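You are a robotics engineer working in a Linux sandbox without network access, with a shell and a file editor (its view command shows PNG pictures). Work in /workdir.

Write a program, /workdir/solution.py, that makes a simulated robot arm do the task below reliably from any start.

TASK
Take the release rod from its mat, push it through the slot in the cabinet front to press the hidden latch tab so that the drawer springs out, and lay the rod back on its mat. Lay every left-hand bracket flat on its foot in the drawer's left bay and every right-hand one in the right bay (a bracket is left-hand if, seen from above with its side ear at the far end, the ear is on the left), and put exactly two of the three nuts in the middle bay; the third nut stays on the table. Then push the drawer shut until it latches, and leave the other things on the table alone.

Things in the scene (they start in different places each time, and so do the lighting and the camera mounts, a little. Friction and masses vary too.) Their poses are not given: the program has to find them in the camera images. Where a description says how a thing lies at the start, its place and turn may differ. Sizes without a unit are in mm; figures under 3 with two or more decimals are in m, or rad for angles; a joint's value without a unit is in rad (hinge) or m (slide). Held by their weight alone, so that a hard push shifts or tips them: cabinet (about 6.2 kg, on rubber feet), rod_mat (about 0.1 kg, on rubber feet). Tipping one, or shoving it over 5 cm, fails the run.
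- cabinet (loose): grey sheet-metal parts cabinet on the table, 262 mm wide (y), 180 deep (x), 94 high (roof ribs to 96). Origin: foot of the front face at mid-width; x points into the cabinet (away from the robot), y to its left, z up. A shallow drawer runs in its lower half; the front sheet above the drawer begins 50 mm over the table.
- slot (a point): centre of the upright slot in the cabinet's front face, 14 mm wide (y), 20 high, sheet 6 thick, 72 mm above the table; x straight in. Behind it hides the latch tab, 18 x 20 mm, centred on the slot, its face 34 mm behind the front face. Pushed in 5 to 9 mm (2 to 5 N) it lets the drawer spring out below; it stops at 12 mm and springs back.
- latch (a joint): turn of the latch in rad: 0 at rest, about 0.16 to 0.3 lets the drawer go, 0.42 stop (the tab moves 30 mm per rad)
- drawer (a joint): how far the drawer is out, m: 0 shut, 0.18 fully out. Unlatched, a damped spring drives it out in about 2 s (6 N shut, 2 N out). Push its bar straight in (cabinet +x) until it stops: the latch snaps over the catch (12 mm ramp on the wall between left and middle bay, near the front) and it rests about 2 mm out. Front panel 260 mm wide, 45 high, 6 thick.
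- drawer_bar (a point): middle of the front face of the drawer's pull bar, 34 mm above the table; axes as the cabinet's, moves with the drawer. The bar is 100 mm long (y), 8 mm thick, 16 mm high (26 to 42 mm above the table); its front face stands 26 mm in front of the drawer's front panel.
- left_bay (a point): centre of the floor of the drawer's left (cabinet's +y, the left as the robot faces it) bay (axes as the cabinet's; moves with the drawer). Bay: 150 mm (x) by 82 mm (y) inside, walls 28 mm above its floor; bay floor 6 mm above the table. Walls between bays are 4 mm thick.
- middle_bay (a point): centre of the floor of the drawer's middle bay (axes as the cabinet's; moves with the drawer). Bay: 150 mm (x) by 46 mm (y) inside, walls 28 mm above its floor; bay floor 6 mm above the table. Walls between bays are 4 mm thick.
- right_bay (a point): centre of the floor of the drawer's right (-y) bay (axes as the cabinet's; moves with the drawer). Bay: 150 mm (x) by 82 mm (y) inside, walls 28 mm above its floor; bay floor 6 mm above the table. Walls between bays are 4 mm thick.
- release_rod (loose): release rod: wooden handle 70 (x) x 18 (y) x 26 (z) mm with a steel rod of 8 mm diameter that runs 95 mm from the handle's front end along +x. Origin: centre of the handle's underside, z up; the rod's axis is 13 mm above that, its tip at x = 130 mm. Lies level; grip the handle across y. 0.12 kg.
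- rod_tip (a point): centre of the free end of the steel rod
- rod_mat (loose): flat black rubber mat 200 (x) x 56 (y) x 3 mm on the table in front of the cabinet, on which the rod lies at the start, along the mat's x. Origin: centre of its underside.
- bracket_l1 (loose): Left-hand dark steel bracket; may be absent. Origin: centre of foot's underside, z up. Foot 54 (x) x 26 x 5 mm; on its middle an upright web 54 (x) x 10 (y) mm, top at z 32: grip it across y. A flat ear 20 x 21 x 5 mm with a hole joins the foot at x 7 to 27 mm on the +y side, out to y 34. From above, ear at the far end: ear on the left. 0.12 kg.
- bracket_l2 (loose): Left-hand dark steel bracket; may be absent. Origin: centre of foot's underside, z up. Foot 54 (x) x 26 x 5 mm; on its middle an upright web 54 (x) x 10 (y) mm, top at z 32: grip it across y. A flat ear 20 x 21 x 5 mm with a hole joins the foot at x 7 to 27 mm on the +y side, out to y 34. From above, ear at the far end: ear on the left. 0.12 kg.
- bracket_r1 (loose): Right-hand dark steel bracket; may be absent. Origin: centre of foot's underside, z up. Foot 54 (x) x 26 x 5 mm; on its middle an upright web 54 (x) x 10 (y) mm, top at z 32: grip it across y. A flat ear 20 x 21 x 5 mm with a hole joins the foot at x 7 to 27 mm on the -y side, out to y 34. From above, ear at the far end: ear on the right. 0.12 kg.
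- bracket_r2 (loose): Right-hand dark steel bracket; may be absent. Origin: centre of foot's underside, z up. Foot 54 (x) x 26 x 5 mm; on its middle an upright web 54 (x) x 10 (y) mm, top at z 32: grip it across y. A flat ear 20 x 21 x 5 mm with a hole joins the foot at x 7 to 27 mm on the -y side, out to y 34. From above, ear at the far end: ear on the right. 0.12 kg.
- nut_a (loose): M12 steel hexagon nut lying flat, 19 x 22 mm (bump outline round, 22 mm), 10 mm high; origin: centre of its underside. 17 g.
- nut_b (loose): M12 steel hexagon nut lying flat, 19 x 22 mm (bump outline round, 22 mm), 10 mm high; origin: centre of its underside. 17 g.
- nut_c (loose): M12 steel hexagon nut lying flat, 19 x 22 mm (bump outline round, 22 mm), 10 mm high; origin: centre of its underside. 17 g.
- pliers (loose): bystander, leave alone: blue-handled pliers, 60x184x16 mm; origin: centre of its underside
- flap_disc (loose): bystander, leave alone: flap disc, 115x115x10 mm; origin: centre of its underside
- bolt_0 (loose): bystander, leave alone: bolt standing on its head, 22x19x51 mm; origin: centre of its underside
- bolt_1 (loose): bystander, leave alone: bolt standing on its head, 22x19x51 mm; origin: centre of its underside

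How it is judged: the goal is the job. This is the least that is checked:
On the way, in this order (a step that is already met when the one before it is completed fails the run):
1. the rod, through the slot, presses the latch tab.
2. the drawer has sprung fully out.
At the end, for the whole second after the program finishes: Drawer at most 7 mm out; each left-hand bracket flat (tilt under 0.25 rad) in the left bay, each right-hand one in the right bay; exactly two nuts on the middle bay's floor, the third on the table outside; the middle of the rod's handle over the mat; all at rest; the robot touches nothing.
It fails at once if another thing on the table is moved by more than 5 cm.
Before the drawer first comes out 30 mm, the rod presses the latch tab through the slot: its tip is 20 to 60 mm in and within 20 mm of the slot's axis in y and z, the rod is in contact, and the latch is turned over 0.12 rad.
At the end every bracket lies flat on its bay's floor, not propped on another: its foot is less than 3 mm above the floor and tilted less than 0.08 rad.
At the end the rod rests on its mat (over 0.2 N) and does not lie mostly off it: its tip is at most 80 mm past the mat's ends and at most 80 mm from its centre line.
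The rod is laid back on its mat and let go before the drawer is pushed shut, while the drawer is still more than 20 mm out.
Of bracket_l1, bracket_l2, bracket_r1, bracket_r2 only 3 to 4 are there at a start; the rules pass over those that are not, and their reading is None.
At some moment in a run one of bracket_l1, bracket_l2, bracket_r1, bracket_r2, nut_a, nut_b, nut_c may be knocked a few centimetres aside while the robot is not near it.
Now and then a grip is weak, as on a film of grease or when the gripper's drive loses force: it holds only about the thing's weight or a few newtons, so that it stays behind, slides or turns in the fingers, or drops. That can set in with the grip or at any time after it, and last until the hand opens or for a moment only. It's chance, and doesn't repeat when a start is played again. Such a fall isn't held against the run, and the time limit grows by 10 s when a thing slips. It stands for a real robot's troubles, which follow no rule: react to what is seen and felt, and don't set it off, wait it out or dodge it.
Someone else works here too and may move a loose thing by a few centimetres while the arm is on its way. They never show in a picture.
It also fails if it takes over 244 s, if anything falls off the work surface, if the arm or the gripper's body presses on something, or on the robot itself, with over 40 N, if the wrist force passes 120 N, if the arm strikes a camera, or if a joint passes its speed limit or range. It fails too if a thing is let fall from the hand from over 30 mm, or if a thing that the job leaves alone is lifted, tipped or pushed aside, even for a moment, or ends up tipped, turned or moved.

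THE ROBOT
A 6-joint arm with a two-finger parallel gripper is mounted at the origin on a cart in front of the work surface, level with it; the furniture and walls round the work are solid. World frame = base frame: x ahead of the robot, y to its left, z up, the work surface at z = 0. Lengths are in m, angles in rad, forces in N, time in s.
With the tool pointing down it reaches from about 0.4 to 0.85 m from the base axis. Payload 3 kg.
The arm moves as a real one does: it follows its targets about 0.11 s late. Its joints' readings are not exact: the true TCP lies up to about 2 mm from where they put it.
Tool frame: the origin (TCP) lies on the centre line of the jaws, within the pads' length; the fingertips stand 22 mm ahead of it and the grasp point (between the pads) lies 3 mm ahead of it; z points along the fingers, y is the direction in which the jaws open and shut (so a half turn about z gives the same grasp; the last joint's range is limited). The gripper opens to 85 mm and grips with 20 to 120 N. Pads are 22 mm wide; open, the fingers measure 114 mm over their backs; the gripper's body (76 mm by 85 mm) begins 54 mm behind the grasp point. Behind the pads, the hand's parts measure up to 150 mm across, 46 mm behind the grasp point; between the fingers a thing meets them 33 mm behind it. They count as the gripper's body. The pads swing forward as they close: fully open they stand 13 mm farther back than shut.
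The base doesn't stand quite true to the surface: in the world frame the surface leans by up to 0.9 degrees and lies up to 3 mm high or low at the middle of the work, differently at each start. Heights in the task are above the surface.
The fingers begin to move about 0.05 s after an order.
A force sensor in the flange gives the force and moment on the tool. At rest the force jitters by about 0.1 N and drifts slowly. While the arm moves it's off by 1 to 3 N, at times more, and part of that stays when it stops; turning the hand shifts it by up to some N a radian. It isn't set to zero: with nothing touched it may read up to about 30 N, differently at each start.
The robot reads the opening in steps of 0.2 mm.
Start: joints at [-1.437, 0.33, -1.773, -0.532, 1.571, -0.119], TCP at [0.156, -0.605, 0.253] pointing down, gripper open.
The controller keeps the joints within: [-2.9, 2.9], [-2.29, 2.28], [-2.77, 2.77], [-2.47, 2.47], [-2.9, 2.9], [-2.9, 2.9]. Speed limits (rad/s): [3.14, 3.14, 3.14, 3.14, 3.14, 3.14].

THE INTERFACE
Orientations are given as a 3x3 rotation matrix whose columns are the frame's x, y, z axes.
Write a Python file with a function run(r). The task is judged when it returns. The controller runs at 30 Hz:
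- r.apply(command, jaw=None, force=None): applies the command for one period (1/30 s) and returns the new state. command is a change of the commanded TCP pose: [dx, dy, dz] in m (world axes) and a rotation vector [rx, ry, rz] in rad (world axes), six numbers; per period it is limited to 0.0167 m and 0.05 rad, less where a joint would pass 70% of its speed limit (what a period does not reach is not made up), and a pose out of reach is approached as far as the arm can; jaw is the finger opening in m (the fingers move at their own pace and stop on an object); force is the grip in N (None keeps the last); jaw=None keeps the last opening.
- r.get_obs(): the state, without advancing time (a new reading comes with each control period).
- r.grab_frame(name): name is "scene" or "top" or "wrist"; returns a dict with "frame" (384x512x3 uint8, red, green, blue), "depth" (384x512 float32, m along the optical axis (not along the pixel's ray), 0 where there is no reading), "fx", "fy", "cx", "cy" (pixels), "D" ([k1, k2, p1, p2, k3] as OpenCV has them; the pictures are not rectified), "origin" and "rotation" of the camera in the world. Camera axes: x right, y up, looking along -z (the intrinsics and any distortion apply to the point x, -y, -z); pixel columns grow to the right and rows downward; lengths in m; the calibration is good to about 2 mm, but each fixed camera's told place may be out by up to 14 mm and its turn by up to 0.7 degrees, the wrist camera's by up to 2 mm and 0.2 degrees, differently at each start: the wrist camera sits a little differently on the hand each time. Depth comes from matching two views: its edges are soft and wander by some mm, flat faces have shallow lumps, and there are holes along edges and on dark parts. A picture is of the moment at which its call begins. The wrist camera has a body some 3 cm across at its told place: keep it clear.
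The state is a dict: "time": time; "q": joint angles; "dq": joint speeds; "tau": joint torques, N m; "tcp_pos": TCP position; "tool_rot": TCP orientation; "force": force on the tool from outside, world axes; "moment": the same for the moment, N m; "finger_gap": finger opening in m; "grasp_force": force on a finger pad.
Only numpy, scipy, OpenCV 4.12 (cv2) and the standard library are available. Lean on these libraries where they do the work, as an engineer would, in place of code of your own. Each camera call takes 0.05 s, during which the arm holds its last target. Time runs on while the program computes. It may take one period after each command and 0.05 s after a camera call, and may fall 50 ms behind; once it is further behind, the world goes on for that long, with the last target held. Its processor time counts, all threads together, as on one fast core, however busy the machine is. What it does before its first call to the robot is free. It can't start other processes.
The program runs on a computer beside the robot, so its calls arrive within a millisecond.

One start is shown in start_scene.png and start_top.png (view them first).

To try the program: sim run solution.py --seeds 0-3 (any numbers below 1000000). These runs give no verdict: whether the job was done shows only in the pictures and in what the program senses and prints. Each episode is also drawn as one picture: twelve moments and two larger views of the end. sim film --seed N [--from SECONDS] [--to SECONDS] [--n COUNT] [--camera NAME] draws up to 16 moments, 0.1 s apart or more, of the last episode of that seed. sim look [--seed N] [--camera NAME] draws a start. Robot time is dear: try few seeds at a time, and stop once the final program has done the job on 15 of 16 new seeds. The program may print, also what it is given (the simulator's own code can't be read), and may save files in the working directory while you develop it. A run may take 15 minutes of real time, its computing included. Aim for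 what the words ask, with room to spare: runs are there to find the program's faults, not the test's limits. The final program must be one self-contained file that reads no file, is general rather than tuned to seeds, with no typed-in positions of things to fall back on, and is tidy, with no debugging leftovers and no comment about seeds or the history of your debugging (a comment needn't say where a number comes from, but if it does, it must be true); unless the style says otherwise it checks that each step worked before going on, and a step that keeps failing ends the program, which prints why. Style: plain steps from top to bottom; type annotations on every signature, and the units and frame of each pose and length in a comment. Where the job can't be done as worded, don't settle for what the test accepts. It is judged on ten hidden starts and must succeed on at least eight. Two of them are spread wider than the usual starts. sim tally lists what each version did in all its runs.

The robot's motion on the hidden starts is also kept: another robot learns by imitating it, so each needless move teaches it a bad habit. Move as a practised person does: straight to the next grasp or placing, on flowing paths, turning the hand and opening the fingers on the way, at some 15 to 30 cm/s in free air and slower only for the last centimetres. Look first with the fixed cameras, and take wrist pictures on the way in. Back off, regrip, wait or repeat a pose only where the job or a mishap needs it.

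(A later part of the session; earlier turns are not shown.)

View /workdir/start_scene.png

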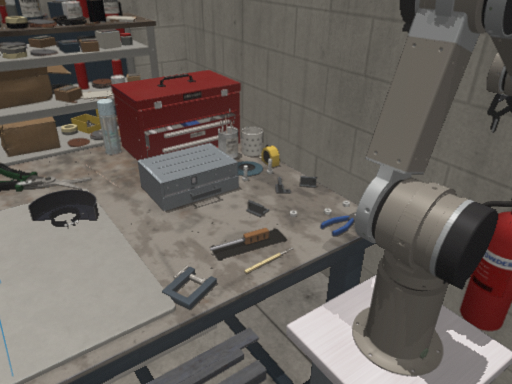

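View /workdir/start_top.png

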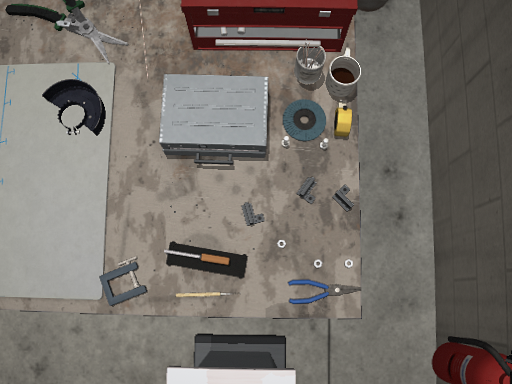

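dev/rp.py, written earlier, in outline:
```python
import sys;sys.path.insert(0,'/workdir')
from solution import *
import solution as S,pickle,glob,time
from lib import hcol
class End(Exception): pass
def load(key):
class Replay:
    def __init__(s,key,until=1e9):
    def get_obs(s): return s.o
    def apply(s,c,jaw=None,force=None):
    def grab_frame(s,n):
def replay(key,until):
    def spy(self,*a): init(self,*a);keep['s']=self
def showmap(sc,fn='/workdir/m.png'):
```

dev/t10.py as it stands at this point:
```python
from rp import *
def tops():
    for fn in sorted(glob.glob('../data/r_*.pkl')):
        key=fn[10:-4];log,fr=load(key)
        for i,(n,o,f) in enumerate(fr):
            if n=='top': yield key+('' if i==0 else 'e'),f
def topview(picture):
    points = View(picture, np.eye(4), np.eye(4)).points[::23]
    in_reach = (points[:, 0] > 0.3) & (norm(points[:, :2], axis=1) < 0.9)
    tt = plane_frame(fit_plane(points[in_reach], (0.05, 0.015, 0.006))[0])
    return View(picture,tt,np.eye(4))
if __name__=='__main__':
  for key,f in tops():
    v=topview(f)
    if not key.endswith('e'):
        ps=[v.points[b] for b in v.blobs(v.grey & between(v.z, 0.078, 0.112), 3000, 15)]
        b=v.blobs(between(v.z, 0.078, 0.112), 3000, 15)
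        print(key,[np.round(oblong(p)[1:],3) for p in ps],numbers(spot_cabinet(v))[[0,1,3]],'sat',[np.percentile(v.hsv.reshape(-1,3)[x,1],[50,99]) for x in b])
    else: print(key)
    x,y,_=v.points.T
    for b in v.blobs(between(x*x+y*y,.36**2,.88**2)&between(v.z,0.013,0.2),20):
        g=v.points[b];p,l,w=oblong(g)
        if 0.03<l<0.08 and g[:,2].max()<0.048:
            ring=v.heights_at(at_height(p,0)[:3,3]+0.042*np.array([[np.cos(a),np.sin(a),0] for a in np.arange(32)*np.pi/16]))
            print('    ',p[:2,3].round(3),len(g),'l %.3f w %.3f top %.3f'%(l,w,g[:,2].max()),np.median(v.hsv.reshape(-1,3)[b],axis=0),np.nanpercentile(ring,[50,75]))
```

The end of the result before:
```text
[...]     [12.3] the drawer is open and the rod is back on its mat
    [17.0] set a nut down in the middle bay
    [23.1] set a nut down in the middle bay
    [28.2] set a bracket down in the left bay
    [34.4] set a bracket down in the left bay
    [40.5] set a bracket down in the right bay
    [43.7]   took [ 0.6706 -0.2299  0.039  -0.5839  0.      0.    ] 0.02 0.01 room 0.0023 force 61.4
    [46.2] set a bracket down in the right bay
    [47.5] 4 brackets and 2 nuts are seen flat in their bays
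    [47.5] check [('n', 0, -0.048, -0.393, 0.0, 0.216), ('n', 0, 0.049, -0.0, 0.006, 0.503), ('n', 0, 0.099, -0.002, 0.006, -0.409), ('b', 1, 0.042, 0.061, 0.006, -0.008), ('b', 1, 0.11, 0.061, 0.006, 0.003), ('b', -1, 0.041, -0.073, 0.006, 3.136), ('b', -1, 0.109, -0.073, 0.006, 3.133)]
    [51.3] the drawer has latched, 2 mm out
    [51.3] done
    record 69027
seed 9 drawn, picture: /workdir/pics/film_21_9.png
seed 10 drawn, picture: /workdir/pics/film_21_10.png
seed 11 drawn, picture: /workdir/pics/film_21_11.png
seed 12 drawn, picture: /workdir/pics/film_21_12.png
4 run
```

```bash
cd /workdir/dev && sim tally | tail -3; python3 - <<'E'
from rp import *
ks={}
ims=[]
for key,ts in(('69245',(7.6,8.2)),('69027',(42.2,43.0)),('76879',(28.5,28.8)),('76879',(40.8,41.1)),('88522',(3.8,4.2)),('88522',(32.8,33.1))):
    log,fr=load(key)
    idx=[k for k,(n,o,f) in enumerate(fr) if ts[0]<=o['time']<=ts[1]][-1:]
    print(key,idx,[round(fr[k][1]['time'],2) for k in idx])
    sheet(key,idx,cols=1);ims.append(cv2.imread('../m.png'))
cv2.imwrite('../m.png',np.vstack([np.hstack(ims[i:i+2]) for i in (0,2,4)]))
E
```

View /workdir/m.png

View /workdir/pics/film_21_9.png

```text
version 9, dev/rec.py: 2 runs, on seeds 8-9; peak wrist force 41 N, highest fall 26 mm, largest shift of a thing to be left alone 0 mm
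version 10, dev/rec.py: 4 runs, on seeds 9-12; peak wrist force 29 N, highest fall 0 mm, largest shift of a thing to be left alone 10 mm
The program as it stands hasn't run.
69245 [8] [7.85]
69027 [25] [42.49]
76879 [18] [28.57]
76879 [25] [40.92]
88522 [3] [4.08]
88522 [22] [32.9]
```

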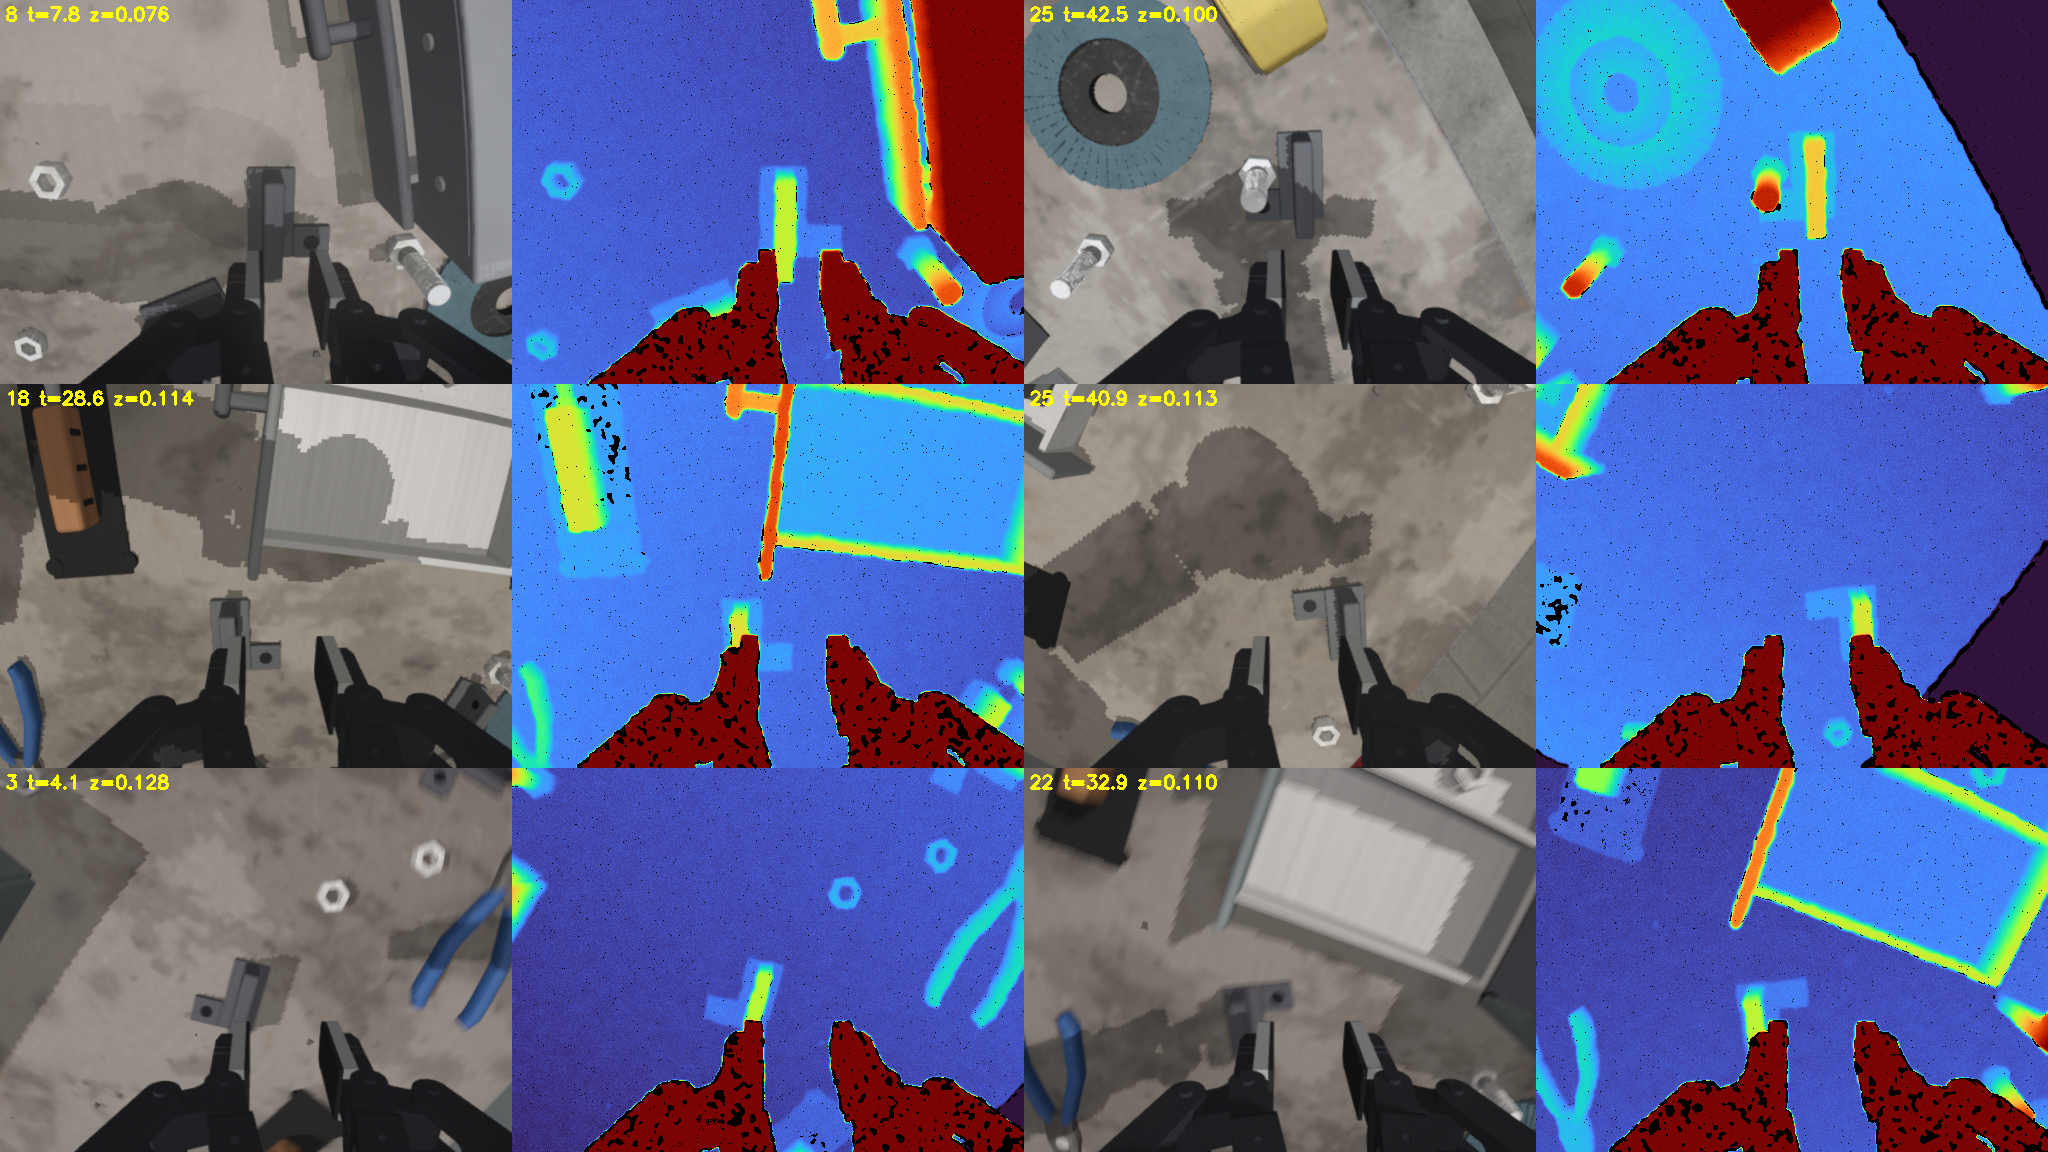

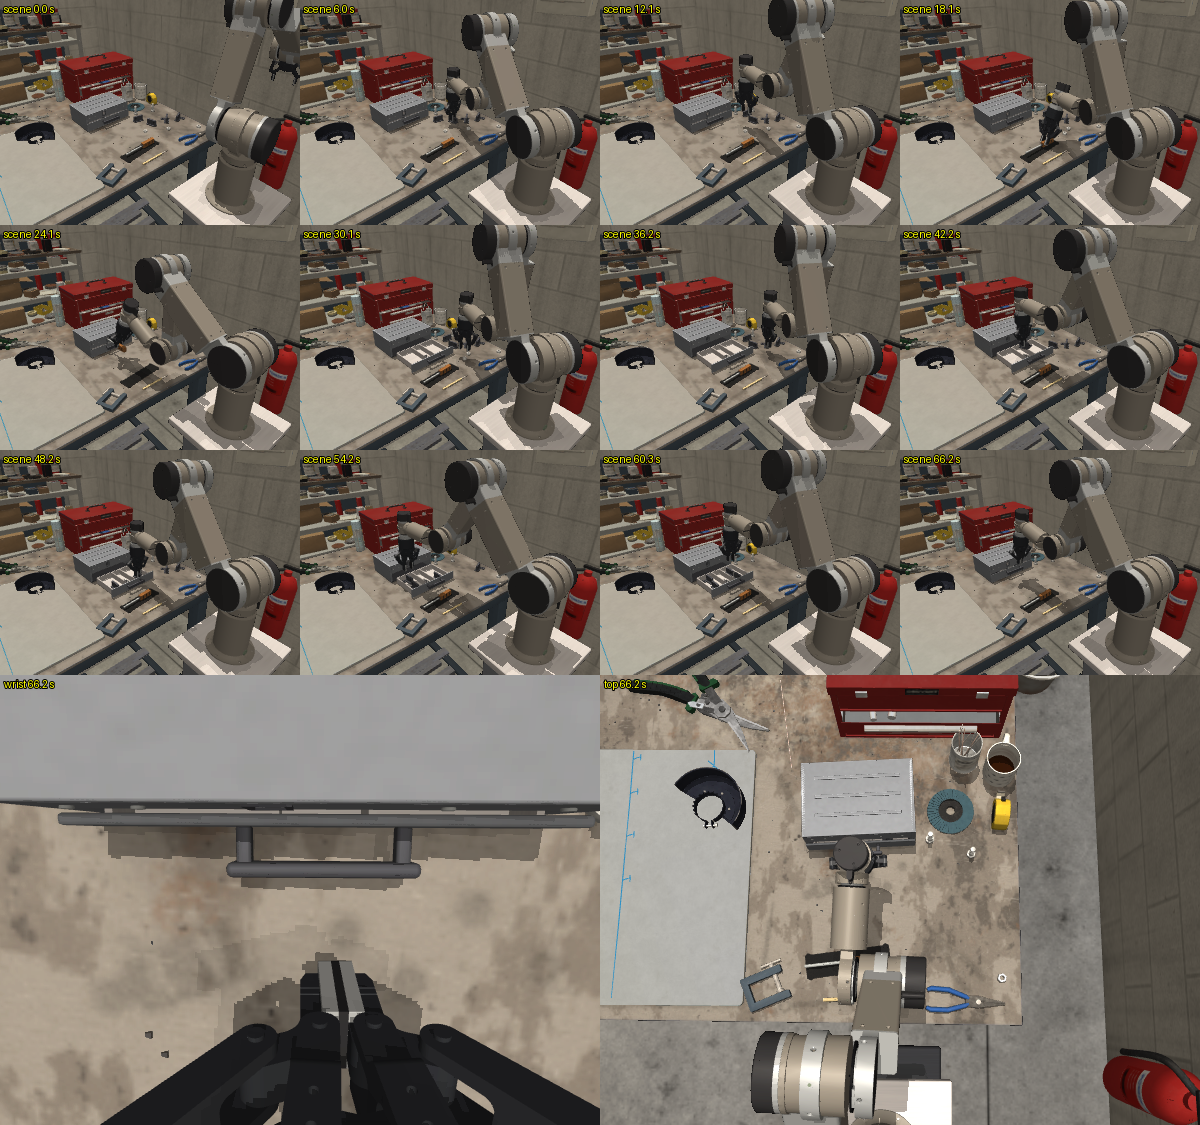

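```bash
cd /workdir/dev && cat > t12.py <<'E'
from rp import *
from t10 import topview
import sys
S.print=lambda *a:None
for key in sys.argv[1:]:
    log,fr=load(key);print(key)
    r=Replay(key);sc=survey(Arm(r));arm=sc.arm
    for k in range(len(fr)):
        if fr[k][0]=='top':
            v=topview(fr[k][2]);g=[v.points[b] for b in v.blobs(between(v.z,0.012,0.2),8)]
            print('  top',round(fr[k][1]['time'],1),[p.mean(0)[:2].round(4).tolist() for p in g if oblong(p)[1]<0.036 and .6<p[0,0]<.8 and -.35<p[0,1]<0]);continue
        r.o=fr[k][1];r.k=k;arm.held_width=r.o['finger_gap'] if r.o['grasp_force']>0.5 else 0
        v=sc.look()
        g=[p for p in clusters(v.where(v.crisp&between(v.z,0.040,0.2)),25) if oblong(p)[1]<0.02 and 0.048<p[:,2].max()<0.056]
        if g: print('  ',k,round(r.o['time'],1),[p[p[:,2]>p[:,2].max()-0.004].mean(0).round(4).tolist() for p in g])
E
python3 t12.py 69245 76879 88522 69027
```

```text
69245
  top 0.0 [[0.7355999946594238, -0.10109999775886536], [0.7010999917984009, -0.20360000431537628]]
   3 3.0 [[0.6802999973297119, -0.2071000039577484, 0.05090000107884407]]
   6 7.2 [[0.71670001745224, -0.10509999841451645, 0.05090000107884407]]
   7 7.6 [[0.71670001745224, -0.10490000247955322, 0.050700001418590546]]
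   8 7.8 [[0.7166000008583069, -0.1046999990940094, 0.050700001418590546]]
   9 9.8 [[0.7172999978065491, -0.10509999841451645, 0.05079999938607216]]
   10 12.1 [[0.7160000205039978, -0.10450000315904617, 0.05009999871253967]]
   20 25.8 [[0.5665000081062317, 0.1120000034570694, 0.046799998730421066], [0.5698000192642212, 0.030300000682473183, 0.04659999907016754]]
   28 39.5 [[0.6800000071525574, -0.2037000060081482, 0.05050000175833702], [0.7168999910354614, -0.1046999990940094, 0.050599999725818634]]
   29 39.8 [[0.6807000041007996, -0.2046000063419342, 0.05079999938607216], [0.7170000076293945, -0.10490000247955322, 0.050700001418590546]]
   32 45.2 [[0.7124000191688538, -0.10790000110864639, 0.05009999871253967]]
   33 45.6 [[0.6801999807357788, -0.20569999516010284, 0.05090000107884407]]
   35 49.6 [[0.7145000100135803, -0.10740000009536743, 0.0502999983727932]]
   36 50.0 [[0.6775000095367432, -0.20649999380111694, 0.05079999938607216]]
   38 55.6 [[0.6787999868392944, -0.20909999310970306, 0.05079999938607216]]
   40 58.4 [[0.525600016117096, -0.05469999834895134, 0.04699999839067459], [0.7148000001907349, -0.10670000314712524, 0.050999999046325684]]
  top 59.4 [[0.7347000241279602, -0.10180000215768814], [0.6998000144958496, -0.2045000046491623]]
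76879
  top 0.0 [[0.7253999710083008, -0.1306000053882599], [0.6996999979019165, -0.22589999437332153]]
   13 17.8 [[0.5284000039100647, -0.0502999983727932, 0.047200001776218414]]
   21 34.6 [[0.694599986076355, -0.22750000655651093, 0.05050000175833702], [0.7214999794960022, -0.12919999659061432, 0.050599999725818634]]
   22 35.7 [[0.720300018787384, -0.12860000133514404, 0.05079999938607216]]
   23 36.1 [[0.6934000253677368, -0.2273000031709671, 0.0502999983727932], [0.7197999954223633, -0.1281999945640564, 0.050599999725818634]]
   25 40.9 [[0.6886000037193298, -0.2304999977350235, 0.0494999997317791]]
  top 45.2 [[0.7239000201225281, -0.13120000064373016], [0.6998000144958496, -0.22390000522136688], [0.6187999844551086, -0.03319999948143959]]
88522
  top 0.0 [[0.6987000107765198, -0.1046999990940094], [0.6743999719619751, -0.2418999969959259]]
   19 27.9 [[0.6829000115394592, -0.0421999990940094, 0.0471000000834465]]
   22 32.9 [[0.7107999920845032, -0.09719999879598618, 0.049300000071525574]]
   28 45.5 [[0.6855000257492065, -0.24490000307559967, 0.050700001418590546]]
   29 45.9 [[0.685699999332428, -0.24580000340938568, 0.050599999725818634]]
   30 48.4 [[0.7067000269889832, -0.09920000284910202, 0.050599999725818634]]
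  top 49.5 [[0.7003999948501587, -0.10090000182390213], [0.6773999929428101, -0.2418999969959259]]
69027
  top 0.0 [[0.7265999913215637, -0.09780000150203705], [0.6985999941825867, -0.21729999780654907]]
   7 9.7 [[0.5665000081062317, 0.09929999709129333, 0.04650000110268593]]
   10 13.6 [[0.5083000063896179, 0.00559999980032444, 0.0478999987244606]]
   18 29.9 [[0.6984999775886536, -0.21559999883174896, 0.05040000006556511], [0.7204999923706055, -0.10180000215768814, 0.050999999046325684]]
   19 30.3 [[0.7002999782562256, -0.21729999780654907, 0.05079999938607216], [0.7210999727249146, -0.10270000249147415, 0.051100000739097595]]
   20 33.1 [[0.5163000226020813, 0.1137000024318695, 0.04690000042319298]]
   24 42.1 [[0.7010999917984009, -0.22010000050067902, 0.051100000739097595], [0.7215999960899353, -0.10520000010728836, 0.05090000107884407]]
   25 42.5 [[0.7013999819755554, -0.22089999914169312, 0.05079999938607216], [0.7225000262260437, -0.10599999874830246, 0.0502999983727932]]
   26 45.1 [[0.7170000076293945, -0.10289999842643738, 0.0502999983727932]]
  top 46.2 [[0.7249000072479248, -0.09549999982118607], [0.705299973487854, -0.20909999310970306]]
```

```bash
cd /workdir/dev && cat trk.py; sed -i "s/pickle.load(open(f'[^']*','rb'))/load(sys.argv[1])/" trk.py; python3 trk.py 69027 0 52
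```

View /workdir/m.png

```text
from rp import *
import sys
log,fr=pickle.load(open(f'/workdir/data/r_{sys.argv[1]}.pkl','rb'))
cmd=fr[0][1]['tcp_pos']+np.cumsum([c[:3] for c,j,o in log],0);X=np.array([o['tcp_pos'] for c,j,o in log]);t=np.array([o['time'] for c,j,o in log])
d=np.stack([np.interp(t-0.1,t,cmd[:,k]) for k in range(3)],1);E=(X-d)*1000
V=np.r_[0,np.linalg.norm(np.diff(X,axis=0),axis=1)/np.diff(t)];F=np.array([o['force'] for c,j,o in log]);Q=np.array([o['q'] for c,j,o in log]);DQ=np.abs([o['dq'] for c,j,o in log]).max(1)
print('qmin',Q.min(0),'qmax',Q.max(0),'dq',DQ.max())
t0,t1=(float(sys.argv[2]),float(sys.argv[3])) if len(sys.argv)>2 else (0,t[-1])
def panel(ys,lo,hi,name,grid):
    im=np.full((240,2000,3),255,np.uint8);u=((t-t0)/(t1-t0)*2000)
    for g in np.arange(np.ceil(lo/grid)*grid,hi,grid): y=int(239-(g-lo)/(hi-lo)*239);im[y]=220;cv2.putText(im,f'{g:.3g}',(0,y),0,0.4,(0,0,0))
    for s in range(int(t0),int(t1)+1): x=int((s-t0)/(t1-t0)*2000);cv2.line(im,(x,0),(x,239),(225,225,225));cv2.putText(im,str(s),(x,236),0,0.35,(0,0,0))
    for y,c in zip(ys,[(0,0,255),(0,150,0),(255,0,0)]): cv2.polylines(im,[np.c_[u,239-(y-lo)/(hi-lo)*239].astype(np.int32)],False,c)
    cv2.putText(im,name,(40,14),0,0.5,(0,0,0));im[-1]=0;return im
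cv2.imwrite('../m.png',np.vstack([panel(E.T,-8,8,'tracking err mm',2),panel([V,DQ/10],0,0.4,'speed, dq/10',0.1),panel([X[:,2],np.array([o['finger_gap'] for c,j,o in log])],0,0.25,'z, gap',0.05),panel([*(F-F[0]).T],-25,25,'force',10),panel([np.array([o['grasp_force'] for c,j,o in log])],0,70,'grip',20)]))
qmin [-1.4369  0.1208 -2.6779 -2.2341  1.4587 -2.4696] qmax [ 0.1981  0.9654 -1.5998 -0.5317  2.0201  0.3033] dq 1.806372175470652
```

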